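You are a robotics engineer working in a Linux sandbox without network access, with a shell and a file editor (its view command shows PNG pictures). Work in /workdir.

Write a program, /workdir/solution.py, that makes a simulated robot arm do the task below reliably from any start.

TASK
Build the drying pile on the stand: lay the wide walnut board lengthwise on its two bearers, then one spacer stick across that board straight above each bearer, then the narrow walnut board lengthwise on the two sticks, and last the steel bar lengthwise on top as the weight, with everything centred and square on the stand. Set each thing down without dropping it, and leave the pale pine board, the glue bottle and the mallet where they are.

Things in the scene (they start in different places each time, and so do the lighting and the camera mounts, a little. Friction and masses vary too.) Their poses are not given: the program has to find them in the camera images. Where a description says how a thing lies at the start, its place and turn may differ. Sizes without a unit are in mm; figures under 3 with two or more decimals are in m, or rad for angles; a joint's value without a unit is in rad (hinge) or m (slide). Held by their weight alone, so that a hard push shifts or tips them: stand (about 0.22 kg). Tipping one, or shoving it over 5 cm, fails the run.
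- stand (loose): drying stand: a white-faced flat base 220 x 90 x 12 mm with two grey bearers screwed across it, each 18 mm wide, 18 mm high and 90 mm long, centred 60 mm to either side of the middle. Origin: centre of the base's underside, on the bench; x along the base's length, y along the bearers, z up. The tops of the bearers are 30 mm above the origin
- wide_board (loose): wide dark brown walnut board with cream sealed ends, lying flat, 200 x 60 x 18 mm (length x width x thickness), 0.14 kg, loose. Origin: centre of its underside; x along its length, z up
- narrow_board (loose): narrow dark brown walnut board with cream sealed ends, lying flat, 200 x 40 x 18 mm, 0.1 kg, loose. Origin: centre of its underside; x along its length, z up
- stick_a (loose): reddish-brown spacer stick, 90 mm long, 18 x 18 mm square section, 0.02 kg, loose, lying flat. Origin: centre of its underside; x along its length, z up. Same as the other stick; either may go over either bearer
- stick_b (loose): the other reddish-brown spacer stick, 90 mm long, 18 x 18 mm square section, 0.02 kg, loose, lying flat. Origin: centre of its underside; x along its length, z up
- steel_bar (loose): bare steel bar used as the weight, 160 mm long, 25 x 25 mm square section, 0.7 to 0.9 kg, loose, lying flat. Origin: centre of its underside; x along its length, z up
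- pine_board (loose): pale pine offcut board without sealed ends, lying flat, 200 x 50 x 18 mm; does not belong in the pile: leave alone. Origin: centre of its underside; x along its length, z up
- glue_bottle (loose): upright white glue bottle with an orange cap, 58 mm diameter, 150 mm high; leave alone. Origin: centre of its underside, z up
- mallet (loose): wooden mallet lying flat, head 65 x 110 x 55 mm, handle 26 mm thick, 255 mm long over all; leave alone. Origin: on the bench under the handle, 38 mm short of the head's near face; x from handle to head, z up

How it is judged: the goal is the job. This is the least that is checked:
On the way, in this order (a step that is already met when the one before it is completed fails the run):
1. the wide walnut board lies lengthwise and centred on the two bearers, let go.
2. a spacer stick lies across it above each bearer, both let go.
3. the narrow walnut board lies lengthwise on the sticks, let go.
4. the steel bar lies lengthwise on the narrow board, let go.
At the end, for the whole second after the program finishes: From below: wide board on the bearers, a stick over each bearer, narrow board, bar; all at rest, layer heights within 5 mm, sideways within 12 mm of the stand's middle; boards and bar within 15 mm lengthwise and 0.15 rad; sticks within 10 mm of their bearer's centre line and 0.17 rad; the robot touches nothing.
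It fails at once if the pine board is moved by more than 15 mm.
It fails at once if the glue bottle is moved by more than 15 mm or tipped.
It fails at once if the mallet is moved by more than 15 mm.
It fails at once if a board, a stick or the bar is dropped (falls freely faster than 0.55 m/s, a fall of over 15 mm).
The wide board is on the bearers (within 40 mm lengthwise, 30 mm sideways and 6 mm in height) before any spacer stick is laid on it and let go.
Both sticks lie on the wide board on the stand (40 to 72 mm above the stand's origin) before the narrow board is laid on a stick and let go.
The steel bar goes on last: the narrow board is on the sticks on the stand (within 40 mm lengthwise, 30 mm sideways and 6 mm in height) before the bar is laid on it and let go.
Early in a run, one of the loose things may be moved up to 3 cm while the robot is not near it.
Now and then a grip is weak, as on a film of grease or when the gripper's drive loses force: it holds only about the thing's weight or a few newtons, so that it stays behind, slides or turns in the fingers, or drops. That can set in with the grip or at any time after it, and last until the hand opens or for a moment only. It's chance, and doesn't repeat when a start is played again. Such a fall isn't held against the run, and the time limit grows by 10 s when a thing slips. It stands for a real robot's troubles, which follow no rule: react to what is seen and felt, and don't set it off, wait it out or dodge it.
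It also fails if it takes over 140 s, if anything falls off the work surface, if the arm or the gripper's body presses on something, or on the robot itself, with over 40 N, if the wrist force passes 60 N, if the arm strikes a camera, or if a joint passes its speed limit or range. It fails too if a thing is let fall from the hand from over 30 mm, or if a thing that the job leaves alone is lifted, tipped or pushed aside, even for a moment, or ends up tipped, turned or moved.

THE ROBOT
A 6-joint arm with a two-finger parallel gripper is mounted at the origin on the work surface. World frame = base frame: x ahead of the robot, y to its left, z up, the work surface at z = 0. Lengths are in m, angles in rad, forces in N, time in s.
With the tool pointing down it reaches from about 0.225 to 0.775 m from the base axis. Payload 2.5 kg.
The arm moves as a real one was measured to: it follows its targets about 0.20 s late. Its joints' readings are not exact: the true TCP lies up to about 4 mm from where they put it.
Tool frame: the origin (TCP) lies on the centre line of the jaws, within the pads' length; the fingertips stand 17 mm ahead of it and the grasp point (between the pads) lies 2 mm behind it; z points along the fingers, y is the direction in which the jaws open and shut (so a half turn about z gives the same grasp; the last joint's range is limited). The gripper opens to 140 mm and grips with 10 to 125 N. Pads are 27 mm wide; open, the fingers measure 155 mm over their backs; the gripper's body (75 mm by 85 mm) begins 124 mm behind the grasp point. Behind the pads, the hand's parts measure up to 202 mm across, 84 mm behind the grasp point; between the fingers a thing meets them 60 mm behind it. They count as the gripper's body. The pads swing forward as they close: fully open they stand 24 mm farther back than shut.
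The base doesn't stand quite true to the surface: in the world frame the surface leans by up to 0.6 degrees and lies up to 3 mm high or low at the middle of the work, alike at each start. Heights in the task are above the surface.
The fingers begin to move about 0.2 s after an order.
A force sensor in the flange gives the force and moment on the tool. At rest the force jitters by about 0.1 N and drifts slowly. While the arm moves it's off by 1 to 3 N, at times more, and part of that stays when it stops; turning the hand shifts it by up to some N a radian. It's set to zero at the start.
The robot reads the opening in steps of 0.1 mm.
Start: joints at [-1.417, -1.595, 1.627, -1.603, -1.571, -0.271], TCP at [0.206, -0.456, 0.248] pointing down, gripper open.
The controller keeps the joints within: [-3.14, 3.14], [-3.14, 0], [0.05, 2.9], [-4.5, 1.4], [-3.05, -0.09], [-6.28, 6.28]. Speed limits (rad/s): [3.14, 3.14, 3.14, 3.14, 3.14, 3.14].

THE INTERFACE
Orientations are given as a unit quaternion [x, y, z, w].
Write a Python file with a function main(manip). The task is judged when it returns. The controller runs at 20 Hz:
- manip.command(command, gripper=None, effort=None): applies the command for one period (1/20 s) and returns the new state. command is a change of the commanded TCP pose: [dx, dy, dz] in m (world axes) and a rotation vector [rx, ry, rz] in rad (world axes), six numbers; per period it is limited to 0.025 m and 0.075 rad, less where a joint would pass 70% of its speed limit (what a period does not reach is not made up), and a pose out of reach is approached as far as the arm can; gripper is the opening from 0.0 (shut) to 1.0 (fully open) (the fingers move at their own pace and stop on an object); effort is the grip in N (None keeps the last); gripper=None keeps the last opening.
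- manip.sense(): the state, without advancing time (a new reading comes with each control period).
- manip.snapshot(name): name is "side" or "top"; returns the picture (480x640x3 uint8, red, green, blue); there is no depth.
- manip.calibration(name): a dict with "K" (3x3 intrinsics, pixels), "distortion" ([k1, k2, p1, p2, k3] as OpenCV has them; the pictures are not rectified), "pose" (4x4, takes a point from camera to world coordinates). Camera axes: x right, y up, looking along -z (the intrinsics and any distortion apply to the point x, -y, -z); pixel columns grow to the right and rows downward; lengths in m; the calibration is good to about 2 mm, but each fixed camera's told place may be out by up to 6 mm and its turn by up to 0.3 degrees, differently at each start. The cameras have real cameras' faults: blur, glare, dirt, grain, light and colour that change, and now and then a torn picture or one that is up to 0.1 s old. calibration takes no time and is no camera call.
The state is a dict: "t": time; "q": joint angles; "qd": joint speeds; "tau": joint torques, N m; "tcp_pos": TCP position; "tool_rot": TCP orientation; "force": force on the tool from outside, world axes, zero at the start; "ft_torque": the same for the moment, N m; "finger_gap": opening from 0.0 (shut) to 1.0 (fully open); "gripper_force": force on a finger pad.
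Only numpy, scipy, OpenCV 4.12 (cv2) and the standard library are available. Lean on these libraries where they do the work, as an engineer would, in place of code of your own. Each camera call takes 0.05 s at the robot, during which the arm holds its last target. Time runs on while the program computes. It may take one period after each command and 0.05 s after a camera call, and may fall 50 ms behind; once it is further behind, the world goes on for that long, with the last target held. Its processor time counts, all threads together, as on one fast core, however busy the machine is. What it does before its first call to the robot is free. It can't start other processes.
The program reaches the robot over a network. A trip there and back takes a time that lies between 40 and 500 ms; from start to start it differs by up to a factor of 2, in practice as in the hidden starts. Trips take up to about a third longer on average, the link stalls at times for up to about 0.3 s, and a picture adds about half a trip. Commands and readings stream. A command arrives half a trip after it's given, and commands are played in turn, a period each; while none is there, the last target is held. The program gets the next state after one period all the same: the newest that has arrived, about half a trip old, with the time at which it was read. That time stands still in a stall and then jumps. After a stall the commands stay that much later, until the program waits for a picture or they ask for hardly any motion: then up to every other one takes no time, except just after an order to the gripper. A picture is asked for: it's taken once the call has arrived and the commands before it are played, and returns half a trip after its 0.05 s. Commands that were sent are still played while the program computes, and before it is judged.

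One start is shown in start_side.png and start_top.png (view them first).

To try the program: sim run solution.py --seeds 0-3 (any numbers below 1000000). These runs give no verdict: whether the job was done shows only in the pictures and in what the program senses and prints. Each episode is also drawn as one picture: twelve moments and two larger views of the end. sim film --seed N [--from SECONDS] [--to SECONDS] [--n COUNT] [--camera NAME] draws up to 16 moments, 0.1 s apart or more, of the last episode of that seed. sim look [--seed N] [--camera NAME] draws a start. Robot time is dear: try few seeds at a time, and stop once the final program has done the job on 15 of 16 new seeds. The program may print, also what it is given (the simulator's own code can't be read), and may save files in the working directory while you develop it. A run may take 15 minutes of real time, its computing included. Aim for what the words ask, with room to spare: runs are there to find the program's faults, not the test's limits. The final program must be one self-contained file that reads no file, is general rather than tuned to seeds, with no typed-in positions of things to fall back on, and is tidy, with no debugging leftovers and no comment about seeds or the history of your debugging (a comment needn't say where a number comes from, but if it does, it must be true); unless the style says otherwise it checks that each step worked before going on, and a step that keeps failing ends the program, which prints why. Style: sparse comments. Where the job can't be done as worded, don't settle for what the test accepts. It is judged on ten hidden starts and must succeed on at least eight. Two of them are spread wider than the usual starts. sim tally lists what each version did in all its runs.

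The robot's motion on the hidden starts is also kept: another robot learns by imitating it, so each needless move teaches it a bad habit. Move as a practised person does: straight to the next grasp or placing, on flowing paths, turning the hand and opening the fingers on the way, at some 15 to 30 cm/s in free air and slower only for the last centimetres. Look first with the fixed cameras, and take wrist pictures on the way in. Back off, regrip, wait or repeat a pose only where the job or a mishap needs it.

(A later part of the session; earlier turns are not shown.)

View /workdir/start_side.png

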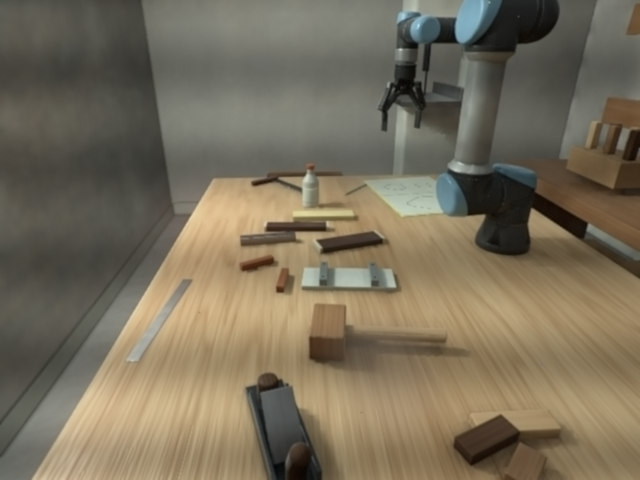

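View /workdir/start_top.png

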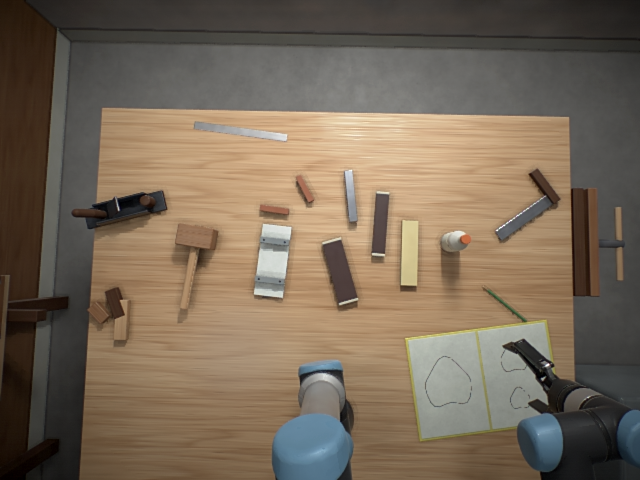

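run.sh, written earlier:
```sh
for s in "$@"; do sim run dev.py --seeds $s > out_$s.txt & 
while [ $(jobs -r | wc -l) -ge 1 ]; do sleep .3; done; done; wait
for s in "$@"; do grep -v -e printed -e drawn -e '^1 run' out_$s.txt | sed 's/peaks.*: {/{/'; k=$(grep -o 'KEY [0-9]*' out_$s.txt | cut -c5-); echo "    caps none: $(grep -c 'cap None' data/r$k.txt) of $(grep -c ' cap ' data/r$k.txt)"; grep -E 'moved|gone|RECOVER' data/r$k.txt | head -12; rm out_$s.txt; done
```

```bash
cd /workdir && sim tally | tail -30; wc -l vis.py act.py; cat act.py
```

```bash
cd /workdir && cat vis.py; cat run.sh; cat harness.py; ls pics | tail -50
```

```text
versions 1-2: 22 runs
version 3, probe2.py: 2 runs, on seeds 7,17; peak wrist force 61 N, highest fall 0 mm, largest shift of a thing to be left alone 0 mm
version 4, probe2.py: 2 runs, on seeds 7,17; peak wrist force 25 N, highest fall 0 mm, largest shift of a thing to be left alone 0 mm
version 5, dev.py: 1 runs, on seeds 17; peak wrist force 13 N, highest fall 0 mm, largest shift of a thing to be left alone 0 mm
version 6, dev.py: 1 runs, on seeds 17; peak wrist force 13 N, highest fall 0 mm, largest shift of a thing to be left alone 0 mm
version 7, dev.py: 4 runs, on seeds 0-1,4-5; peak wrist force 29 N, highest fall 0 mm, largest shift of a thing to be left alone 0 mm
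version 8, dev2.py: 1 runs, on seeds 10; peak wrist force 61 N, highest fall 0 mm, largest shift of a thing to be left alone 0 mm
version 9, dev2.py: 1 runs, on seeds 12; peak wrist force 17 N, highest fall 4 mm, largest shift of a thing to be left alone 0 mm
version 10, dev.py: 5 runs, on seeds 9,11,14-15,18; peak wrist force 37 N, highest fall 0 mm, largest shift of a thing to be left alone 0 mm
version 11, dev.py: 7 runs, on seeds 100-105,207; peak wrist force 23 N, highest fall 0 mm, largest shift of a thing to be left alone 0 mm
version 12, solution.py: 8 runs, on seeds 200-207; peak wrist force 17 N, highest fall 0 mm, largest shift of a thing to be left alone 0 mm
version 13, dev2.py: 1 runs, on seeds 13; peak wrist force 17 N, highest fall 5 mm, largest shift of a thing to be left alone 0 mm
version 14, solution.py as it stands: 16 runs, on seeds 300-315; peak wrist force 31 N, highest fall 1 mm, largest shift of a thing to be left alone 11 mm
  599 vis.py
  448 act.py
 1047 total


def tip_reach(opening):
    """How far the fingertips stand ahead of the TCP: they swing back as the fingers open."""
    return TIP - 0.1 * (0.999 - np.sqrt(1 - (opening / 0.2 - 0.049) ** 2))


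def hand_points(opening):
    """Points on the underside of the hand, about the TCP: the fingertips first, then the linkage."""
    half, tip = opening / 2, -tip_reach(opening)
    pivot, knuckle = np.array([0.016, half + 0.031, tip + 0.066]), np.array([0.02, 0.064 + 0.1 * opening, 0.13])
    rows = [(0.0135, half, tip), (0.0135, half + 0.009, tip), (0.0135, half + 0.015, tip + 0.032),
            pivot, (pivot + knuckle) / 2, knuckle, (0.04, 0.03, 0.12)]
    return np.concatenate([grid([-x, x], [-y, y], [z]) for x, y, z in rows])


def placed(points, pose):
    return points @ np.swapaxes(rotation(pose), -1, -2) + pose[..., None, :3]


def ease(t, duration, ramp=0.45):
    """Rises from 0 to 1 over the duration, with soft ramps at both ends and a steady speed between."""
    ramp = min(ramp, duration / 2)

    def run(t):
        t = np.maximum(t, 0)
        return np.where(t < ramp, t / 2 - ramp / (2 * np.pi) * np.sin(np.pi * t / ramp), t - ramp / 2)
    return (run(t) - run(t - duration + ramp)) / (duration - ramp)


def travel_time(distance, speed, ramp=0.45):
    """Time for a distance, speeding up no harder than a longer move does."""
    return distance / speed + ramp if distance > speed * ramp else 2 * np.sqrt(distance * ramp / speed) + 1e-3


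def plan_arc(start, goal, points, things, bottle_room):
    """Poses, one per period, of a single rise, swing and descent that keeps the points clear."""
    def level(share, bow, delay):
        poses = start + share[:, None] * (goal - start)
        poses[:, :2] += np.outer(bow * np.sin(np.pi * share), sideways)
        poses[:, 3] -= delay * np.sin(np.pi * share) / np.pi * (goal[3] - start[3])
        return poses
    sideways = (goal - start)[1::-1] * [-1, 1] / (np.linalg.norm(goal[:2] - start[:2]) + 1e-9)
    farthest = max(0.77, np.hypot(*start[:2]), np.hypot(*goal[:2])) + 1e-6
    share, best = np.linspace(0, 1, 41), (np.inf, None)
    for bow, delay in itertools.product((0, 0.03, -0.03, 0.07, -0.07), (0, 1, -1)):
        poses = level(share, bow, delay)
        if np.hypot(*poses[:, :2].T).max() > farthest:
            continue
        need, leaving, arriving = heights_needed(poses, points, things, bottle_room)
        apex = max(need.max() + 0.008, start[2], goal[2])
        steps = np.diff(poses, axis=0) * (len(share) - 1)
        wrist = np.diff(np.arctan2(poses[:, 1], poses[:, 0]) - poses[:, 3]) * (len(share) - 1)
        swing = max(travel_time(np.hypot(*steps[:, :2].T).mean(), SPEED), travel_time(np.abs(wrist).max(), WRIST_SPIN),
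                    travel_time(np.abs(steps[:, 3:]).max(), SPIN), 0.3)
        t = np.linspace(0, swing, 60)
        height, out, back = (np.interp(ease(t, swing), share, v) for v in (need, leaving, arriving))
        height[(out < 0.002) | (back < 0.002)] = 0
        rise, lead = vertical_timing(start[2], apex, t, height, 0.3)
        fall, tail = vertical_timing(goal[2], apex, t, height[::-1], 0.45)
        total = max(lead + swing + tail, rise + fall)
        cost = total + 3 * abs(bow) + 0.1 * abs(delay) + 8 * apex
        if cost < best[0]:
            t = np.linspace(0, total, int(np.ceil(total / PERIOD)) + 1)[1:]
            arc = level(ease(t - lead, swing), bow, delay)
            arc[:, 2] = (start[2] + (apex - start[2]) * ease(t, rise, 0.3)
                         - (apex - goal[2]) * ease(t - total + fall, fall, 0.45))
            best = cost, arc
        if apex < max(0.14, start[2] + 0.015, goal[2] + 0.015):
            break
    return best[1]


def heights_needed(poses, points, things, bottle_room):
    """Along a path: the lowest safe TCP height, and how far the points are from either end."""
    swept = placed(points, poses * [1, 1, 0, 1, 1, 1])
    xy = swept[..., :2]
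    leaving, arriving = (np.linalg.norm(xy - xy[end], axis=2).max(1) for end in (0, -1))
    away = np.minimum(leaving, arriving)[:, None]
    floor = surface(xy, [t for t in things if t.kind != "bottle"], 0.012) + 0.014
    # The mallet isn't located: everything travels above it.
    floor = np.maximum(floor, (MALLET_HEIGHT + 0.01) * (away > 0.022))
    for bottle in (t for t in things if t.kind == "bottle"):
        room = bottle.distance(xy)
        floor[room < np.minimum(room[[0, -1]].min() - 0.002 + away / 6, bottle_room)] = bottle.size[2] + 0.025
    return (floor - swept[..., 2]).max(1) * (away.max() > 0.002), leaving, arriving


def vertical_timing(low, apex, t, height, ramp):
    """Duration of a rise, and how long before the swing it must begin to stay above the heights."""
    quick = max(travel_time(apex - low, CLIMB, ramp), 0.1)
    for duration in (*np.linspace(max(t[-1], quick), quick, 4)[:-1][:3 * (apex - low > 0.1)], quick):
        leads = np.arange(0, duration + 0.02, 0.02)
        clear = (low + (apex - low) * ease(t + leads[:, None], duration, ramp) >= height - 1e-4).all(1)
        lead = leads[clear.argmax()] if clear.any() else duration
        if lead == 0:
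            break
    return duration, lead


class Arm:
    def __init__(self, manip):
        self.manip, self.state = manip, manip.sense()
        angles = (Rotation.from_quat(self.state["tool_rot"]) * Rotation.from_euler("x", np.pi)).as_euler("ZYX")
        self.pose = np.r_[self.state["tcp_pos"], angles]
        self.opening, self.held, self.forces, self.gaps = FULL_OPENING, None, [], []

    @property
    def gap(self):
        return self.state["finger_gap"] * FULL_OPENING

    def step(self, pose=None, opening=None, effort=None):
        pose = self.pose if pose is None else pose
        turn = Rotation.from_euler("ZYX", pose[3:]) * Rotation.from_euler("ZYX", self.pose[3:]).inv()
        order = None if opening is None else opening / FULL_OPENING
        self.state = self.manip.command(np.r_[pose[:3] - self.pose[:3], turn.as_rotvec()], order, effort)
        self.pose = pose.copy()
        self.opening = self.opening if opening is None else opening
        self.forces.append(self.state["force"][2])
        self.gaps.append(self.gap)

    def lost(self):
        return self.held is not None and self.gap < self.held.size[1] - 0.005

    def slid(self):
        """The gap changes a little when the grip falters or the part slides towards the fingertips."""
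        return self.held is not None and len(self.gaps) > 4 and np.ptp(self.gaps[3:]) > 0.00035

    def follow(self, poses, opening=None):
        """Plays a path. A new opening is ordered once the fingers have risen clear."""
        start, early = self.pose, poses[-1][2] + 0.011
        for pose in poses:
            if self.slid():
                pose[2] = max(pose[2], min(self.pose[2], early))
            clear = np.linalg.norm(pose[:2] - start[:2]) > 0.004 or not start[2] <= pose[2] < start[2] + 0.03
            self.advance(pose, opening if clear and opening != self.opening else None)

    def advance(self, pose, opening=None):
        speed = pose - self.pose
        self.step(pose, opening)
        if self.lost():
            for share in (0.7, 0.4, 0.15):
                self.step(self.pose + share * speed * [1, 1, speed[2] > 0, 1, 1, 1])
            raise Mishap(f"the {self.held.kind} slipped out of the fingers")

    def nearest_yaw(self, yaw):
        """The yaw, of those a half turn apart, that is nearest and keeps the last joint in range."""
        turn = wrap(yaw - self.pose[3])
        joint = self.state["q"][5] - turn
        return self.pose[3] + turn + np.pi * np.sign(joint) * (abs(joint) > 4.7)

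    def wait(self, done, seconds):
        self.state = self.manip.sense()
        for _ in range(int(seconds / PERIOD)):
            if done():
                return True
            self.step()
        return done()

    def open(self):
        self.step(opening=max(self.gap, self.held.size[1]) + 0.015)
        self.held = None

    def wait_open(self):
        if not self.wait(lambda: self.gap > self.opening - 0.006, 2.0):
            raise Failed("the fingers don't open")

    def touch_down(self, level):
        """Creeps down until the part rests, pressing it level if it has tilted. Returns whether that was felt."""
        unloaded = np.median(self.forces[-12:])
        for _ in range(100):
            z, force = self.state["tcp_pos"][2], self.forces[-1] - unloaded
            felt = force > (3.5 if z < level + 0.0025 else 14)
            if felt or z < level - 0.002:
                self.step(np.r_[self.pose[:2], z, self.pose[3:]])
                return felt
            target = min(self.pose[2], max(self.pose[2] - 0.0006, z - 0.002))
            self.advance(np.r_[self.pose[:2], target, self.pose[3:]])
        return False


class Job:
    LAYERS = (0.030, 0.048, 0.048, 0.066, 0.084)

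    def __init__(self, manip):
        self.scene, self.arm = Scene(manip), Arm(manip)
        self.parts = self.scene.parts
        self.offsets = [0.0, -BEARER_X, BEARER_X, 0.0, 0.0]
        self.confirmed = set()
        self.bottle_room = BOTTLE_ROOM + NUDGE

    def goal(self, part):
        stand, index = self.scene.stand.pose, self.parts.index(part)
        xy = stand[:2] + self.offsets[index] * np.array([np.cos(stand[3]), np.sin(stand[3])])
        return flat_pose(xy, stand[3] + np.pi / 2 * (part.kind == "stick"), self.LAYERS[index])

    def error(self, part):
        """How far a part is from its place: along and across the stand, in height, in yaw."""
        goal = self.goal(part)
        return np.array([*self.scene.stand.local(part.pose, np.r_[goal[:3], self.scene.stand.pose[3]]),
                         part.pose[2] - goal[2], wrap(part.pose[3] - goal[3])])

    def in_place(self, part):
        limits = (0.0065, 0.008, 0.004, 0.11) if part.kind == "stick" else (0.010, 0.008, 0.004, 0.09)
        return (np.abs(self.error(part)) < limits).all()

    def share_bearers(self):
        def distance():
            return sum(np.linalg.norm(p.pose[:2] - self.goal(p)[:2]) ** 0.5 for p in self.parts[1:3])
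        before = distance()
        self.offsets[1:3] = self.offsets[2:0:-1]
        if distance() > before:
            self.offsets[1:3] = self.offsets[2:0:-1]

    def track(self, thing):
        """The pads square and centre a part, so one just laid is checked lengthwise.

        The side camera can't tell a sideways shift of the pile; the top one checks the stand for that.
        """
        covered = thing is self.scene.stand and 0.02 < self.parts[0].pose[2] < 0.035
        return self.scene.track(thing, lengthwise=thing.pose[2] > 0.02, top_only=covered)

    def check(self, vital, others=()):
        """Takes pictures and updates the things' poses. A change to a vital one gets a second look."""
        scene = self.scene
        scene.look()
        seen = {thing: self.track(thing) for thing in (*vital, *others)}
        changed = [thing for thing in vital if seen[thing] in ("moved", "gone")]
        if changed:
            scene.look()
            seen.update({thing: self.track(thing) for thing in changed})
        bottle, score = find_bottle(scene.pictures, scene.bottle.pose)
        if score > 0.35:
            scene.bottle.pose, self.bottle_room = bottle, BOTTLE_ROOM
        self.confirmed -= {thing for thing in seen if seen[thing] != "hidden"}
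        self.confirmed |= {thing for thing in seen if seen[thing] == "still"}
        return seen

    def on_bench(self, *but):
        return [t for t in self.scene.known(self.scene.bottle, *but) if t.pose[2] < 0.02]

    def tool_pose(self, part, pose, grip):
        """The TCP's pose for a part's pose; the grip is where the TCP is along and above the part."""
        yaw = self.arm.nearest_yaw(pose[3])
        return np.r_[pose[:3] + rotation(pose) @ grip, yaw, pose[4:] * round(np.cos(yaw - pose[3]))]

    def choose_grip(self, part, goal):
        """The grip and opening that leave the hand most room, both here and at the goal."""
        length, width, _ = part.size
        goal = np.r_[goal[:3], part.pose[3] + wrap(goal[3] - part.pose[3]), goal[4:]]
        others, best = self.scene.known(part), (-np.inf,)
        shifts = (0, 0.006, -0.006) if part.kind == "bar" else np.array([0, 1, -1, 2, -2]) * length / 13
        for shift, play in itertools.product(shifts, (0.012, 0.009, 0.006)):
            grip = np.array([shift, 0, TIP_CLEARANCE + tip_reach(width)])
            points = hand_points(width + 2 * play)
            hand = np.concatenate([placed(points + grip, pose) for pose in (part.pose, goal)])
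            room = min(t.clearance(hand).min() for t in others)
            merit = min(play, room) - 0.15 * abs(shift)
            if merit > best[0]:
                best = merit, grip, width + 2 * play
            if merit >= 0.012:
                break
        _, grip, opening = best
        tips = placed(hand_points(width)[:8] + grip, part.pose)
        tips = np.concatenate([tips, placed(hand_points(opening)[:8] + grip, part.pose)])
        grip[2] += max((surface(tips[:, :2], others, 0) + 0.003 - tips[:, 2]).max(), 0)
        return grip, opening

    def swing(self, pose, opening=None, load=None):
        arm = self.arm
        points = hand_points(max(arm.opening, opening or 0) if load is None else arm.gap)
        if load is not None:
            points = np.concatenate([points, load])
        arm.follow(plan_arc(arm.pose, pose, points, self.scene.known(arm.held), self.bottle_room), opening)

    def pick(self, part, goal):
        """Grips a part; returns the TCP's position on it, in the frame of the hand."""
        arm, scene = self.arm, self.scene
        grip, opening = self.choose_grip(part, goal())
        if part not in self.confirmed:
            above = self.tool_pose(part, part.pose, grip + [0, 0, 0.06])
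            if scene.bottle.distance(placed(hand_points(opening), above)[:, :2]).min() < self.bottle_room - 0.02:
                above[2] = scene.bottle.size[2] + 0.04
            self.swing(above, opening)
            near = [t for t in self.on_bench(part) if t.distance(part.pose[:2]) < 0.1]
            if self.check([part], near)[part] in ("hidden", "gone"):
                raise Mishap(f"the {part.kind} can't be seen where it was")
            grip, opening = self.choose_grip(part, goal())
        self.swing(self.tool_pose(part, part.pose, grip), opening)
        effort = BAR_GRIP if part.kind == "bar" else GRIP
        arm.step(opening=0.0, effort=effort)
        arm.held = part
        pile = [p for p in self.parts[:self.parts.index(part)] if self.in_place(p)]
        fresh = [p for p in pile if p not in self.confirmed and p.pose[2] > pile[-1].pose[2] - 0.005]
        seen = self.check(fresh, self.on_bench(part, scene.stand) + [scene.stand] * bool(fresh or not pile))
        if not all(self.in_place(p) and seen.get(p) != "gone" for p in pile):
            raise Mishap("the pile isn't as it was laid")
        if not arm.wait(lambda: arm.state["gripper_force"] > 0.6 * effort or arm.lost(), 0.6):
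            arm.step(opening=opening)
            arm.wait(lambda: arm.gap > opening - 0.006, 1.0)
            arm.step(opening=0.0)
            arm.wait(lambda: arm.state["gripper_force"] > 0.6 * effort or arm.lost(), 1.0)
        if abs(arm.gap - part.size[1]) > 0.004:
            raise Mishap(f"the fingers didn't close on the {part.kind}")
        arm.gaps.clear()
        return rotation(arm.pose).T @ (arm.pose[:3] - part.pose[:3]) * [1, 0, 1]

    def put(self, part, grip, goal, look_first=False):
        """Sets the held part down and opens the fingers; returns by how much it lies too high."""
        arm, stand = self.arm, self.scene.stand

        def tool(height):
            pose = np.r_[goal()[:3], arm.nearest_yaw(goal()[3]), 0, 0]
            pose[:3] += rotation(pose) @ grip + [0, 0, height]
            return pose
        load = part.underside(0.025) - grip
        if look_first:
            self.swing(tool(0.04), load=load)
            lay, part.pose = part.pose, np.r_[arm.pose[:3] - rotation(arm.pose) @ grip, arm.pose[3:]]
            seen, part.pose = self.check([stand]), lay
            if seen[stand] == "gone":
                raise Mishap("the stand isn't where it was")
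        self.swing(tool(0), load=load)
        felt = arm.touch_down(tool(0)[2])
        height = arm.pose[2] - tool(0)[2]
        if not felt:
            under = [t for t in self.scene.known(part) if abs(t.pose[2] + t.size[2] - goal()[2]) < 0.005]
            if "gone" in self.check([t for t in under if part.overlaps(goal(), t, t.pose)]).values():
                raise Mishap(f"there is nothing under the {part.kind}")
        part.pose = np.r_[arm.pose[:2] - (rotation(arm.pose) @ grip)[:2], goal()[2], arm.pose[3], 0, 0]
        arm.open()
        self.confirmed.discard(part)
        if part is self.parts[0]:
            self.confirmed.clear()  # what was seen earlier may have been nudged since
        self.check([], self.on_bench(part, stand))
        arm.wait_open()
        return height

    def move(self, part, goal):
        grip, start = self.pick(part, goal), part.pose
        try:
            height = self.put(part, grip, goal, look_first=part is self.parts[0])
        except Mishap:
            if not self.arm.lost():
                self.put(part, grip, lambda: start)
            raise
        if height > 0.015:
            raise Mishap(f"the {part.kind} came to rest {height * 1000:.0f} mm too high")

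    def stand_back(self):
        """Draws the hand up and towards the base, out of the top camera's view of the work."""
        pose = self.arm.pose * [1, 1, 1, 1, 0, 0]
        pose[:2] *= min(0.29 / np.linalg.norm(pose[:2]), 1)
        pose[2] = 0.18
        self.swing(pose)

    def recover(self):
        """Lets go, and finds out how everything lies now."""
        arm, scene, part = self.arm, self.scene, self.arm.held
        hints = [flat_pose(arm.state["tcp_pos"], arm.pose[3]), self.goal(part)] if part else []
        if part:
            slipped = arm.lost()
            arm.open()
            arm.wait_open()
            if slipped and self.check([], [part])[part] in ("still", "moved") and part.pose[2] < 0.005:
                return
        self.stand_back()
        for _ in range(TRIES):
            scene.look()
            missing = scene.find_again(part, hints)
            if not missing:
                self.confirmed = set(scene.things)
                return self.share_bearers()
        raise Failed("can't find the " + ", ".join(t.kind for t in missing) + " again")

    def in_the_way(self, part):
        """The topmost part that lies on this one or in its place, if any."""
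        goal, found = self.goal(part), None
        for other in sorted(self.parts, key=lambda p: p.pose[2]):
            under = found or part
            lies_on = other.pose[2] > under.pose[2] + 0.006 and other.overlaps(other.pose, under, under.pose, 0)
            high = other.top(part.footprint(goal)).max() > goal[2] + 0.004
            if other is not part and (lies_on or high and part.overlaps(goal, other, other.pose, -0.01)):
                found = other
        return found

    def free_place(self, part):
        """The nearest patch of bare bench that has room for the part and the fingers."""
        scene = self.scene
        used = np.abs(Plan(scene.pictures[0]).colour).max(2) > 0.2
        used = cv2.morphologyEx(used.astype(np.uint8), cv2.MORPH_OPEN, np.ones((3, 3))) > 0
        for thing in scene.known():
            used |= thing.distance(Plan.XY) < 0.05 * (thing is scene.bottle)
        room = cv2.distanceTransform((~used).astype(np.uint8), cv2.DIST_L2, 5) * Plan.CELL
        radius, best = np.linalg.norm(Plan.XY, axis=2), (-np.inf,)
        for yaw in np.arange(4) * np.pi / 4:
            cells = np.round(part.footprint(flat_pose((0, 0), yaw)) / Plan.CELL).astype(int) + 30
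            kernel = np.zeros((61, 61), np.uint8)
            kernel[tuple(cells.T)] = 1
            merit = np.minimum(cv2.erode(room, kernel), 0.04) - 0.02 * np.linalg.norm(Plan.XY - part.pose[:2], axis=2)
            merit[(radius < 0.38) | (radius > 0.72) | (Plan.XY[..., 0] < 0.33)] = -1
            cell = np.unravel_index(merit.argmax(), merit.shape)
            best = max(best, (merit[cell], *Plan.XY[cell], yaw))
        if best[0] < 0.01:
            raise Failed(f"there is no room to lay the {part.kind} aside")
        return flat_pose(best[1:3], best[3])

    def finished(self):
        """Lifts the hand away and checks the pile."""
        self.swing(np.r_[self.arm.pose[:2], 0.18, self.arm.pose[3:]])
        bar = self.parts[-1]
        if self.check([bar])[bar] == "gone" or not self.in_place(bar):
            raise Mishap("the pile isn't as it was laid")

    def run(self):
        for _ in range(TRIES):
            missing = self.scene.survey()
            if not missing:
                break
        else:
            raise Failed("can't find the " + ", ".join(t.kind for t in missing))
        self.share_bearers()
        tries = collections.Counter()
        while True:
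            part = next((p for p in self.parts if not self.in_place(p)), None)
            tries[part] += 1
            if tries[part] > TRIES + 1:
                raise Failed(f"can't get the {part.kind if part else 'pile'} right")
            try:
                if part is None:
                    return self.finished()
                other = self.in_the_way(part)
                if other:
                    place = self.free_place(other)
                    self.move(other, lambda: place)
                else:
                    self.move(part, lambda: self.goal(part))
            except Mishap as mishap:
                print("Mishap:", mishap)
                self.recover()


def main(manip):
    try:
        Job(manip).run()
        print("The pile is built.")
    except Failed as reason:
        print("Stopped:", reason)
```

```text
"""Builds the drying pile: wide board, two spacer sticks, narrow board, steel bar."""
import collections
import itertools

import cv2
import numpy as np
from scipy.optimize import least_squares, linprog
from scipy.spatial.transform import Rotation

cv2.setNumThreads(1)

# A pose is [x, y, z, yaw, pitch, roll]: of the centre of a thing's underside, or of the TCP.
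SIZE = {"stand": (0.220, 0.090, 0.030), "wide board": (0.200, 0.060, 0.018),
        "narrow board": (0.200, 0.040, 0.018), "stick": (0.090, 0.018, 0.018),
        "bar": (0.160, 0.025, 0.025), "pine board": (0.200, 0.050, 0.018),
        "bottle": (0.058, 0.058, 0.150)}
# Weights on log(red, green, blue) that make a thing, but not its shadow, stand out from the bench.
WALNUT, REDDISH, STEEL, DARK = (0.0, -1.85, 1.5), (2.0, -2.75, 0.8), (-1.0, 0.0, 1.0), (-0.3, -0.4, 0.0)
TINT = {"stand": (-1.0, 0.0, 1.1), "wide board": WALNUT, "narrow board": WALNUT, "stick": REDDISH, "bar": STEEL,
        "pine board": (-2.0, 2.6, -0.1), "bottle": (1.6, -1.2, -0.4)}
BEARER_X = 0.060
SEALED_END = 0.008
MALLET_HEIGHT = 0.055
REACH = (0.25, 0.79)
# From the TCP to the top of the wrist's blue cap (outward, sideways, up), calibrated on placed parts.
CAP_OFFSET = (-0.004, 0.0011, 0.3794)

PERIOD = 0.05
SPEED, CLIMB, SPIN, WRIST_SPIN = 0.29, 0.20, 1.3, 1.8
BOTTLE_ROOM, NUDGE = 0.025, 0.030
FULL_OPENING = 0.140
TIP, TIP_CLEARANCE = 0.017, 0.004
# The grip is light enough for a part to slide in the pads before a set-down overloads the wrist.
GRIP, BAR_GRIP = 12.0, 17.0
TRIES = 4


class Mishap(Exception):
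    """A step went wrong but can be tried again."""


class Failed(Exception):
    """The job can't go on."""


def bench_z(xy):
    """Height of the bench in the robot's readings, measured by touching it."""
    return -0.0003 - 0.0038 * (xy[0] - 0.5) - 0.0029 * xy[1]


def wrap(angle):
    """Folds an angle by half turns to within a quarter turn of zero."""
    return (angle + np.pi / 2) % np.pi - np.pi / 2


def rotation(pose):
    return Rotation.from_euler("ZYX", pose[..., 3:]).as_matrix()


def flat_pose(xy, yaw, height=0.0):
    return np.array([xy[0], xy[1], bench_z(xy) + height, yaw, 0.0, 0.0])


def grid(*axes):
    return np.stack(np.meshgrid(*axes, indexing="ij"), -1).reshape(-1, len(axes))


def sample(image, px):
    px = px.astype(np.float32)
    out = cv2.remap(image, px.reshape(len(px), -1, 2), None, cv2.INTER_LINEAR, borderMode=cv2.BORDER_REPLICATE)
    return out.reshape(px.shape[:-1] + image.shape[2:])


def arm_frames(q):
    """Link frames of the arm, with the UR5e's dimensions."""
    frame, frames = np.diag([-1.0, -1.0, 1.0, 1.0]), []
    for angle, d, a, twist in zip(q, (0.1625, 0, 0, 0.1333, 0.0997, 0.0996), (0, -0.425, -0.3922, 0, 0, 0),
                                  np.array([1, 0, 0, 1, -1, 0]) * np.pi / 2):
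        link = np.eye(4)
        link[:3, :3] = Rotation.from_euler("ZX", [angle, twist]).as_matrix()
        link[:3, 3] = a * np.cos(angle), a * np.sin(angle), d
        frame = frame @ link
        frames.append(frame)
    return frames


class Thing:
    """A thing made of boxes, whose edges are cut into short pieces for fitting to pictures."""

    def __init__(self, kind):
        self.kind, self.size, self.tint = kind, np.array(SIZE[kind]), np.array(TINT[kind], np.float32)
        self.dark = 0.6 if TINT[kind] == WALNUT else 0.0
        self.pose = None
        self.usual = {"top": 0.55, "side": 0.38}  # edge strength of a good match
        length, width, height = self.size
        if kind == "stand":
            boxes = [((0, 0, 0.006), (length, width, 0.012))]
            boxes += [((x, 0, 0.021), (0.018, width, 0.018)) for x in (-BEARER_X, BEARER_X)]
        else:
            length -= 2 * SEALED_END * (kind in ("wide board", "narrow board"))
            boxes = [((0, 0, height / 2), (length, width, height))]
        self.boxes = [(np.array(c), np.array(s) / 2) for c, s in boxes]
        self.face = 2 * self.boxes[0][1]
        points, normals, tinted, weights = [], [], [], []
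        for number, (centre, half) in enumerate(self.boxes):
            for axis, a, b in itertools.product(range(3), (-1, 1), (-1, 1)):
                pair = np.eye(3)[[(axis + 1) % 3, (axis + 2) % 3]] * [[a], [b]]
                count = max(1 + (axis < 2), round(half[axis] / (0.009 if kind == "stick" else 0.015)))
                run = np.linspace(-1, 1, 6 * count) * (half[axis] - 0.002)
                edge = centre + pair.sum(0) * half + np.outer(run, np.eye(3)[axis])
                points += list(edge.reshape(count, 6, 3))
                normals += [pair] * count
                tinted += [number == 0] * count
                weights += [1.8 if axis and kind != "stand" else 1.0] * count  # only the ends fix it lengthwise
        self.points, self.normals, self.tinted, self.weights = map(np.array, (points, normals, tinted, weights))

    def hides(self, points, eye, pose):
        turn = rotation(pose)
        start = (points - pose[:3]) @ turn
        ray = (eye - pose[:3]) @ turn - start + 1e-9
        hidden = np.zeros(len(points), bool)
        for centre, half in self.boxes:
            a, b = (centre - half + 0.001 - start) / ray, (centre + half - 0.001 - start) / ray
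            hidden |= np.maximum(np.minimum(a, b).max(1), 0) < np.maximum(a, b).min(1)
        return hidden

    def local(self, xy, pose=None):
        pose = self.pose if pose is None else pose
        c, s = np.cos(pose[3]), np.sin(pose[3])
        dx, dy = xy[..., 0] - pose[0], xy[..., 1] - pose[1]
        return c * dx + s * dy, c * dy - s * dx

    def distance(self, xy, pose=None):
        """Distance of points from the footprint, negative inside it."""
        x, y = self.local(xy, pose)
        if self.kind == "bottle":
            return np.hypot(x, y) - self.size[0] / 2
        x, y = np.abs(x) - self.size[0] / 2, np.abs(y) - self.size[1] / 2
        return np.hypot(np.maximum(x, 0), np.maximum(y, 0)) + np.minimum(np.maximum(x, y), 0)

    def clearance(self, points):
        """Sideways distance of points from the thing; far for those that are above it."""
        xy, z = points[..., :2], points[..., 2]
        if self.kind == "bottle":
            return np.where(z < 0.16, self.distance(xy) + np.interp(z, (0.1, 0.125), (-0.005, 0.009)), 1.0)
        return np.where(z < self.top(xy) + 0.001, self.distance(xy), 1.0)

    def top(self, xy):
        """Height of the upper face over points of the footprint."""
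        x, y = self.local(xy)
        if self.kind == "stand":
            return self.pose[2] + np.where(np.abs(np.abs(x) - BEARER_X) < 0.009, 0.030, 0.012)
        x, y = np.clip(x, -self.size[0] / 2, self.size[0] / 2), np.clip(y, -self.size[1] / 2, self.size[1] / 2)
        return self.pose[2] + self.size[2] - x * np.tan(self.pose[4]) + y * np.tan(self.pose[5])

    def underside(self, spacing=0.01):
        return grid(*(np.linspace(-s / 2, s / 2, int(s / spacing) + 2) for s in self.size[:2]), [0.0])

    def footprint(self, pose):
        return (self.underside() @ rotation(pose).T + pose[:3])[:, :2]

    def overlaps(self, pose, other, other_pose, depth=0.004):
        return (np.linalg.norm(pose[:2] - other_pose[:2]) < 0.24
                and other.distance(self.footprint(pose), other_pose).min() < -depth)

    def resting(self, pose, supports):
        """The pose in which this thing would lie at that place, on the bench or on other things."""
        pose = flat_pose(pose[:2], pose[3])
        points = self.underside(0.005)
        floor = surface((points @ rotation(pose).T + pose[:3])[:, :2], supports, -0.001)
        if np.ptp(floor) > 0.005:
            plane = np.c_[np.ones(len(points)), points[:, :2]]
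            pose[2], along, across = linprog([1, 0, 0], -plane, -floor, bounds=[(-1, 1)] * 3).x
            pose[4:] = -np.arctan(along), np.arctan(across) * (self.size[1] > self.size[2])
        return pose


def surface(xy, things, margin):
    """Height of the highest thing, or of the bench, within a margin of each point."""
    height = bench_z(np.moveaxis(xy, -1, 0))
    for thing in things:
        height = np.where(thing.distance(xy) < margin, np.maximum(height, thing.top(xy)), height)
    return height


class Camera:
    def __init__(self, calibration):
        self.matrix, self.distortion = np.array(calibration["K"]), np.array(calibration["distortion"])
        pose = np.array(calibration["pose"])
        self.turn, self.eye = pose[:3, :3] * [1, -1, -1], pose[:3, 3].copy()

    def project(self, points):
        local = (points - self.eye) @ self.turn
        x, y = local[..., 0] / local[..., 2], local[..., 1] / local[..., 2]
        k1, k2, p1, p2, k3 = self.distortion
        r = x * x + y * y
        radial = 1 + r * (k1 + r * (k2 + r * k3))
        bent = np.stack([x * radial + 2 * p1 * x * y + p2 * (r + 2 * x * x),
                         y * radial + 2 * p2 * x * y + p1 * (r + 2 * y * y)], -1)
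        return bent * np.diag(self.matrix)[:2] + self.matrix[:2, 2]

    def to_plane(self, px, z):
        ray = cv2.undistortPoints(np.reshape(px, (1, 1, 2)), self.matrix, self.distortion).ravel()
        ray = self.turn @ [*ray, 1.0]
        return self.eye + ray * (z - self.eye[2]) / ray[2]

    def corrected(self, points, pixels, noise):
        """The camera near this one that best shows the points at the pixels."""
        def moved(x):
            camera = Camera.__new__(Camera)
            camera.matrix, camera.distortion = self.matrix, self.distortion
            camera.eye, camera.turn = self.eye + 0.004 * x[:3], cv2.Rodrigues(0.003 * x[3:])[0] @ self.turn
            return camera

        def errors(x):
            miss = (moved(x).project(np.array(points)) - pixels).ravel() / noise
            return np.r_[miss / (1 + miss ** 2 / 4) ** 0.25, x]
        return moved(least_squares(errors, np.zeros(6), method="lm", ftol=1e-3).x)


class Picture:
    def __init__(self, name, camera, image, state):
        self.name, self.camera, self.state = name, camera, state
        self.image = cv2.GaussianBlur(image, (3, 3), 0.6).astype(np.float32)
        self.frames = arm_frames(state["q"])
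        self.arm = self.draw_arm()

    def draw_arm(self):
        o, z = [f[:3, 3] for f in self.frames], [f[:3, 2] for f in self.frames]
        tcp, (_, jaw, down) = self.state["tcp_pos"], Rotation.from_quat(self.state["tool_rot"]).as_matrix().T
        upper = 0.138 * z[0]
        links = [(o[0] + upper, o[1] + upper, 0.065), (o[1], o[1] + upper, 0.07), (o[1], o[2], 0.05),
                 (o[2], o[3], 0.05), (o[3] - 0.02 * z[3], o[4], 0.048), (o[4] - 0.02 * down, tcp - 0.15 * down, 0.048)]
        half = 0.07 * self.state["finger_gap"]
        for side in (-jaw, jaw):
            knuckle = tcp - 0.09 * down + (0.05 + half / 2) * side
            pad = tcp + (half + 0.004) * side
            links += [(tcp - 0.15 * down + 0.03 * side, knuckle, 0.022), (knuckle, pad - 0.05 * down, 0.02),
                      (tcp - 0.14 * down, pad - 0.05 * down, 0.02), (pad - 0.05 * down, pad + 0.004 * down, 0.016)]
        mask = np.zeros(self.image.shape[:2], np.uint8)
        for a, b, radius in links:
            ends = np.array([a, b])
            depth = ((ends - self.camera.eye) @ self.camera.turn[:, 2]).min()
            a, b = np.clip(self.camera.project(ends), -2000, 2000).astype(int).tolist()
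            cv2.line(mask, a, b, 255, int(2 * radius * self.camera.matrix[0, 0] / max(depth, 0.2)) + 1)
        return mask

    def steps(self, px, normals, reach):
        """Relative colour step, inside less outside, across each piece at half-pixel offsets."""
        offsets = np.arange(-2 * reach - 2, 2 * reach + 3) / 2
        profile = sample(self.image, px[:, :, None] + normals[:, None, None] * offsets[:, None]).mean(1)
        level = cv2.blur(profile, (13, 1)) + 15
        return (profile[:, :-4] - profile[:, 4:]) / level[:, 2:-2]

    def edges(self, thing, pose, others, span):
        """Edge strength across each visible piece, and how the pose moves each piece in pixels."""
        eye, turn = self.camera.eye, rotation(pose)
        points = thing.points @ turn.T + pose[:3]
        middle, normals = points.mean(1), thing.normals @ turn.T
        facing = np.einsum("nij,nj->ni", normals, eye - middle) > 0
        px = self.camera.project(points)
        along = px[:, -1] - px[:, 0]
        length = np.linalg.norm(along, axis=1)
        keep = facing.any(1) & (sample(self.arm, px).max(1) == 0) & (length > 1)
        keep &= ((px > 2) & (px < [637, 477])).all((1, 2))
        for other in others:
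            if np.linalg.norm(other.pose[:2] - pose[:2]) < 0.3:
                keep &= ~other.hides(points[:, [1, -2]].reshape(-1, 3), eye, other.pose).reshape(-1, 2).any(1)
        if len(thing.boxes) > 1:
            keep &= ~thing.hides(middle, eye, pose)
        if not keep.any():
            return None
        px, middle, normals, facing, length = px[keep], middle[keep], normals[keep], facing[keep], length[keep]
        across = along[keep][:, ::-1] * [1, -1] / length[:, None]
        base = self.camera.project(middle)
        outward = self.camera.project(middle + 0.001 * normals.sum(1)) - base
        across *= np.sign((across * outward).sum(1))[:, None]
        axes = np.array([[0, 0, 1], [-np.sin(pose[3]), np.cos(pose[3]), 0], turn[:, 0]])
        motion = np.concatenate([np.broadcast_to(np.eye(3)[:, None], (3, len(px), 3)),
                                 np.cross(axes[:, None], middle - pose[:3])])
        jacobian = ((self.camera.project(middle + 1e-4 * motion) - base) * across).sum(2).T / 1e-4
        reach = int(np.abs(jacobian).dot(span).max()) + 2
        step = self.steps(px, across, reach)
        plain = np.linalg.norm(step @ np.float32([[0.2, 0.2, 0.2], [1.5, -1.5, 0], [0, 1, -1]]).T, axis=2)
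        tinted = np.maximum(step @ thing.tint, thing.dark * step @ np.float32(DARK)).clip(0)
        plain, tinted = plain / (plain + 0.2), tinted / (tinted + 0.2)
        outline = ~facing.all(1)
        coloured = thing.tinted[keep] & ((normals[:, :, 2] > 0.7).any(1) if thing.kind == "bar" else outline)
        strength = np.where(coloured[:, None], 0.7 * tinted + 0.3 * plain, plain)
        weight = thing.weights[keep] * np.minimum(length / 7, 1) * np.where(coloured | ~thing.tinted[keep], 1, 0.4)
        return strength, jacobian, weight

    def find_cap(self):
        """The top of the blue wrist cap, which marks the tool's axis: its point and its pixel, or None."""
        out, down = self.frames[3][:3, 2], self.frames[5][:3, 2]
        top = self.state["tcp_pos"] + CAP_OFFSET @ np.array([out, np.cross(down, out), -down])
        angle = np.linspace(0, 2 * np.pi, 48, endpoint=False)[:, None]
        ring = np.cos(angle) * out + np.sin(angle) * np.cross(down, out)
        rings = ((0.034, 0), (0.035, 0.007), (0.0367, 0.018), (0.038, 0.037 + 0.018 * np.cos(angle)))
        hull = self.camera.project(np.concatenate([top + radius * ring + depth * down for radius, depth in rings]))
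< truncated lines 301-411 >
..., 1j])[:, None] * np.exp(1j * yaws) / self.CELL
        probes = np.float32(np.stack([probes.imag, probes.real], -1)).reshape(-1, 1, 2)
        v = sample(cv2.blur(image, (3, 3)), probes + np.float32(cells[:, ::-1])).reshape(-1, len(yaws), len(cells))
        around = np.array([v[10:18:2].mean(0), v[11:18:2].mean(0), v[18:20].mean(0), v[20:].mean(0)])
        level = (v[:10].mean(0) + v[:10].min(0)) / 2
        scores = (level - (around.max(0) + around.mean(0)) / 2) / (level + 0.15)
        score, yaw, xy, found = scores.max(0), yaws[scores.argmax(0)], self.ORIGIN + self.CELL * cells, []
        while len(found) < count and score.max() > 0.08:
            best = score.argmax()
            pose = flat_pose(xy[best], yaw[best])
            found.append((score[best], self.raised(pose, thing.face[2])))
            score[thing.distance(xy, pose) < 0.012] = 0
        return found


def find_bottle(pictures, near=None):
    """Finds the bottle as an orange spot over a white body, both seen by both cameras: pose, score."""
    xy = Plan.XY if near is None else near[:2] + Plan.CELL * (np.indices((41, 41)).transpose(1, 2, 0) - 20)

    def cue(picture, height, tint):
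        px = picture.camera.project(np.dstack([xy, np.full(xy.shape[:2], height)]))
        value = np.log(sample(picture.image, px) + 15) @ np.float32(tint)
        return cv2.blur(value - np.median(value[::3, ::3]), (3, 3)) * (sample(picture.arm, px) == 0)
    top, side = pictures
    cap = cue(top, 0.143, TINT["bottle"])
    ring = cv2.circle(np.zeros((15, 15), np.uint8), (7, 7), 7, 1)
    cues = [cap - cv2.dilate(cap, ring).clip(0), cue(side, 0.138, TINT["bottle"]) - cue(side, 0.095, TINT["bottle"]),
            cue(top, 0.040, STEEL), cue(side, 0.040, STEEL)]
    cues = [np.maximum(c, 0.01) / (np.maximum(c, 0.01) + 0.15) for c in cues]
    score = cv2.blur(cues[0] * cues[1] * (cues[2] + cues[3]) / 2, (3, 3)) ** (1 / 3)
    if near is not None:
        score[np.linalg.norm(xy - near[:2], axis=2) > 0.04] = 0
    best = np.unravel_index(score.argmax(), score.shape)
    return flat_pose(xy[best], 0.0), score[best]


class Scene:
    """Where everything is, kept up to date from the two cameras."""
    SURE = 0.68

    def __init__(self, manip):
        self.manip = manip
        self.told_top = self.top = Camera(manip.calibration("top"))
        self.side = Camera(manip.calibration("side"))
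        self.caps, self.pictures = [], []
        self.parts = [Thing(kind) for kind in ("wide board", "stick", "stick", "narrow board", "bar")]
        self.stand, self.pine, self.bottle = map(Thing, ("stand", "pine board", "bottle"))
        self.things = [*self.parts, self.stand, self.pine, self.bottle]

    def known(self, *but):
        return [t for t in self.things if t.pose is not None and t not in but]

    def look(self):
        side = Picture("side", self.side, self.manip.snapshot("side"), self.manip.sense())
        top = Picture("top", self.top, self.manip.snapshot("top"), self.manip.sense())
        cap = top.find_cap()
        if cap:
            self.caps.append((*cap, 0.7 + 25 * np.abs(top.state["qd"][:3]).max()))
            self.recalibrate()
        top.camera, side.camera = self.top, self.side
        self.pictures = [top, side]

    def recalibrate(self):
        """Corrects the top camera from where it saw the wrist; the side camera and the poses follow it."""
        points, pixels, noise = map(np.array, zip(*self.caps))
        old, self.top = self.top, self.told_top.corrected(points, pixels, noise.repeat(2))

        def moved(point):
            return self.top.to_plane(old.project(point), point[2])
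        for thing in self.known():
            ahead = moved(thing.pose[:3] + 0.1 * np.array([np.cos(thing.pose[3]), np.sin(thing.pose[3]), 0]))
            thing.pose[:3] = moved(thing.pose[:3])
            thing.pose[3] += wrap(np.arctan2(*(ahead - thing.pose[:3])[1::-1]) - thing.pose[3])
        marks = grid([0.35, 0.7], [-0.3, 0.0, 0.3], [0.02])
        self.side = self.side.corrected([moved(m) for m in marks], self.side.project(marks), 0.05)

    def align_side(self, found):
        """Corrects the side camera so that it agrees with the top one about the things found."""
        side = self.pictures[1]
        run = np.linspace(-0.018, 0.018, 25)
        moves = grid(run, [0], run, [0], [0], [0])
        edges = [(side.edges(thing, pose, (), moves[-1]), pose) for thing, pose in found]
        scores = [(scan([e], moves), pose) for e, pose in edges if e]
        common = moves[sum(score for score, _ in scores).argmax()]
        near = np.linalg.norm(moves - common, axis=1) < 0.006
        points = np.array([pose[:3] for _, pose in scores])
        shifts = np.array([moves[near][score[near].argmax(), :3] for score, _ in scores])
        self.side = side.camera = self.side.corrected(points, self.side.project(points + shifts), 0.5)

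    def survey(self):
        """Finds everything on the bench. Returns what is needed but wasn't found."""
        for thing in self.things:
            thing.pose = None
        self.look()
        plan, options = Plan(self.pictures[0]), {}
        wanted = [self.stand, self.parts[0], self.parts[3], self.parts[4], self.parts[1], self.pine]
        for thing in wanted:
            found = plan.candidates(thing, thing.tint, 4)
            least = 0.6 * found[min(len(found), 1 + (thing.kind == "stick")) - 1][0] if found else 0
            options[thing.kind] = [(score, fit(thing, pose, self.pictures[:1], (), (0.012, 0.006)))
                                   for score, pose in found if score >= least]
        found = [(thing, max(options[thing.kind], key=lambda o: o[1][1])[1][0])
                 for thing in wanted if options[thing.kind]]
        if len(found) < 3:
            return wanted[:5]
        self.align_side(found)
        ranked = []
        for thing in wanted:
            for score, (pose, quality, _) in options[thing.kind]:
                pose, both, _ = fit(thing, pose, self.pictures, (), (0.012, 0.004))
                if min(quality, both) > self.SURE:
                    ranked.append((both + 0.4 * score, both, thing.kind, pose))
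        doubtful = dict.fromkeys(self.things[:-1])
        for _, quality, kind, pose in sorted(ranked, key=lambda r: -r[0]):
            thing = next((t for t in self.things if t.kind == kind and t.pose is None), None)
            if thing and self.free(thing, pose):
                thing.pose = pose
                if quality > 0.8:
                    del doubtful[thing]
        plans = [plan, Plan(self.pictures[1])] if doubtful else []
        for thing in doubtful:
            self.search(thing, plans, 0.6 if thing is self.pine else 0.42)
        for thing, picture in itertools.product(self.known(), self.pictures):
            quality = fit(thing, thing.pose, [picture], self.known(thing), (0.001,))[1]
            thing.usual[picture.name] *= np.clip(quality, 0.5, 1.3)
        self.bottle.pose = find_bottle(self.pictures)[0]
        return [t for t in (*self.parts, self.stand) if t.pose is None]

    def free(self, thing, pose):
        """Whether the thing would fit there without passing through another."""
        return not any(abs(t.pose[2] - pose[2]) < 0.006 and thing.overlaps(pose, t, t.pose) for t in self.known(thing))

    def search(self, thing, plans, least, hints=()):
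        """Looks everywhere for one thing. Given hints of where it fell, also on and against the others."""
        def quality(pose):
            views = [fit(thing, pose, [picture], others, (0.002,)) for picture in self.pictures]
            return np.mean([q for _, q, seen in views if seen > 4] or 0.0)
        others, best = self.known(thing, self.bottle), (least, None)
        if thing.pose is not None and quality(thing.pose) > least:
            best = quality(thing.pose), thing.pose
        for plan, tint in itertools.product(plans, (thing.tint, DARK)):
            shifts = (0.012, 0.006) if plan.camera is self.top else (0.024, 0.012, 0.006)
            for _, pose in plan.candidates(thing, tint, 2, others):
                pose = fit(thing, pose, self.pictures, others, shifts)[0]
                if self.free(thing, pose):
                    best = max(best, (quality(pose), pose), key=lambda found: found[0])
        if len(hints) and best[0] < 0.92:
            starts = [plans[0].lifted(pose, thing, others)
                      for tint in (thing.tint, DARK) for _, pose in plans[0].candidates(thing, tint, 4)]
            starts += [thing.resting(pose + [0, 0, 0, yaw, 0, 0], others) for pose in hints for yaw in (0, 0.4, -0.4)]
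            for pose in starts:
                for shifts in ((0.024, 0.012), (0.008, 0.006)):
                    pose = thing.resting(fit(thing, pose, self.pictures, others, shifts)[0], others)
                best = max(best, (quality(pose), pose), key=lambda found: found[0])
        thing.pose = best[1]

    def track(self, thing, lengthwise=False, top_only=False):
        """Checks a thing against the last pictures: "still", "moved", "hidden" or "gone"."""
        others, piled = self.known(thing, self.bottle), thing.pose[2] > 0.02
        pictures = self.pictures[:1] if top_only else self.pictures
        _, quality, seen = fit(thing, thing.pose, pictures, others, (0.001,))
        pose, better, more = fit(thing, thing.pose, pictures, others, (0.032, 0.028, 0.006), lengthwise)
        shifted = np.abs(thing.footprint(pose) - thing.footprint(thing.pose)).max() > 0.004
        enough = 30 * thing.size[0] + 3
        gain = 0.06 + 1.5 / max(more, 1) + 0.2 * (piled and not lengthwise)
        clearly = quality < 0.88 and better > max(quality + gain, self.SURE) and more > enough
        if shifted and clearly and self.free(thing, pose):
            thing.pose = pose
            return "moved"
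        if seen < enough:
            return "hidden"
        return "still" if quality > (0.55 if shifted and not (piled or top_only) else 0.35) else "gone"

    def find_again(self, dropped, hints):
        """Finds everything anew after a mishap, the dropped part first. Returns what is missing."""
        missing, plans = [], [Plan(picture) for picture in self.pictures]
        rest = sorted(self.known(dropped, self.bottle), key=lambda t: t.pose[2])
        for thing in [dropped] * bool(dropped) + rest:
            before, seen = thing.pose, self.track(thing)
            if seen == "gone" or seen != "still" and thing is dropped:
                self.search(thing, plans, 0.55, hints if thing is dropped else [before] * (thing in self.parts))
            elif seen == "moved" and thing in self.parts:
                under = [t for t in rest if t.pose[2] < before[2] - 0.005]
                thing.pose = thing.resting(thing.pose, under)
            if thing.pose is None:
                thing.pose = before
                if thing is dropped or thing is not self.pine and before[2] < 0.02:
                    missing.append(thing)
        return missing
for s in "$@"; do sim run dev.py --seeds $s > out_$s.txt & 
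while [ $(jobs -r | wc -l) -ge 1 ]; do sleep .3; done; done; wait
for s in "$@"; do grep -v -e printed -e drawn -e '^1 run' out_$s.txt | sed 's/peaks.*: {/{/'; k=$(grep -o 'KEY [0-9]*' out_$s.txt | cut -c5-); echo "    caps none: $(grep -c 'cap None' data/r$k.txt) of $(grep -c ' cap ' data/r$k.txt)"; grep -E 'moved|gone|RECOVER' data/r$k.txt | head -12; rm out_$s.txt; done

_main = main
def main(manip):
    import pickle, time, traceback
    rec = dict(log=[], looks=[], cal={n: manip.calibration(n) for n in ('top', 'side')})
    class W:
        def calibration(s, n): return manip.calibration(n)
        def sense(s): return manip.sense()
        def command(s, c, g=None, e=None):
            r = manip.command(c, g, e); rec['log'].append((np.array(c), g, e, r)); return r
        def snapshot(s, n):
            im = manip.snapshot(n); rec['looks'].append((n, im, manip.sense())); return im
    def T(): return '%5.2f' % manip.sense()['t']
    out = []
    def say(*a): out.append(' '.join(map(str, (T(),) + a)))
    tr = Scene.track
    def track(s, t, **k):
        p = t.pose.copy(); r = tr(s, t, **k)
        if r != 'still': say('   ', r, t.kind, ((t.pose - p)[[0, 1, 3]] * 1000).round(1))
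        return r
    Scene.track = track
    fc = Picture.find_cap
    def find_cap(s):
        r = fc(s)
        say('  cap', None if r is None else ((s.camera.to_plane(r[1], r[0][2]) - r[0])[:2] * 1000).round(1), np.abs(s.state['qd'][:3]).max().round(2)); return r
    Picture.find_cap = find_cap
    td = Arm.touch_down
    def touch(s, l):
        r = td(s, l); say('touch', s.held.kind, round((s.pose[2] - l) * 1000, 1) if r else -9, 'gap', round(s.gap * 1000, 1), 'grip', round(s.state['gripper_force'], 1)); return r
    Arm.touch_down = touch
    rc = Job.recover
    def recover(s, *a):
        say('RECOVER'); r = rc(s, *a); say('  ->', [(p.kind, p.pose.round(3).tolist()) for p in s.parts]); return r
    Job.recover = recover
    sv = Scene.survey
    def survey(s):
        r = sv(s); say('survey', [t.kind for t in r]); rec['survey'] = [(t.kind, None if t.pose is None else t.pose.copy()) for t in s.things]; return r
    Scene.survey = survey
    J = []
    ji = Job.__init__
    def init(s, m): ji(s, m); J.append(s)
    Job.__init__ = init
    key = int(rec['cal']['top']['pose'][0, 3] * 1e6)
    try:
        _main(W())
        j = J[0]; sc = j.scene
        say('end'); j.stand_back(); [j.arm.step() for _ in range(8)]; sc.look()
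        sc.stand.pose = fit(sc.stand, sc.stand.pose, sc.pictures, sc.known(sc.stand, sc.bottle))[0]
        for p in j.parts:
            p.pose, q, n = fit(p, p.pose, sc.pictures, sc.known(p, sc.bottle), (.012, .006))
            print('FINAL', p.kind, (j.error(p) * 1000).round(1), round(q, 2), round(n))
    except Exception:
        print(traceback.format_exc())
    finally:
        open(f'data/r{key}.txt', 'w').write('\n'.join(out))
        rec['looks'] = [(n, cv2.imencode('.jpg', im, [1, 98, 7, 0x111111])[1], s) for n, im, s in rec['looks']]
        pickle.dump(rec, open(f'data/r{key}.pkl', 'wb')); print('KEY', key, '; '.join(o for o in out if 'touch' in o and abs(float(o.split('gap')[0].split()[-1])) > 1.2))
film_30_0.png
film_30_1.png
film_32_4.png
film_32_5.png
film_33_10.png
film_34_12.png
film_35_9.png
film_36_11.png
film_37_14.png
film_38_15.png
film_39_18.png
film_40_100.png
film_41_101.png
film_42_102.png
film_43_103.png
film_44_104.png
film_45_105.png
film_49_200.png
film_49_201.png
film_49_202.png
film_49_203.png
film_53_204.png
film_53_205.png
film_53_206.png
film_53_207.png
film_54_207.png
film_55_13.png
film_59_300.png
film_59_301.png
film_59_302.png
film_59_303.png
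film_63_304.png
film_63_305.png
film_63_306.png
film_63_307.png
film_67_308.png
film_67_309.png
film_67_310.png
film_67_311.png
film_71_312.png
film_71_313.png
film_71_314.png
film_71_315.png
look_1.png
look_2.png
m0.png
m1.png
m2.png
part_0_301.png
part_1_301.png
```

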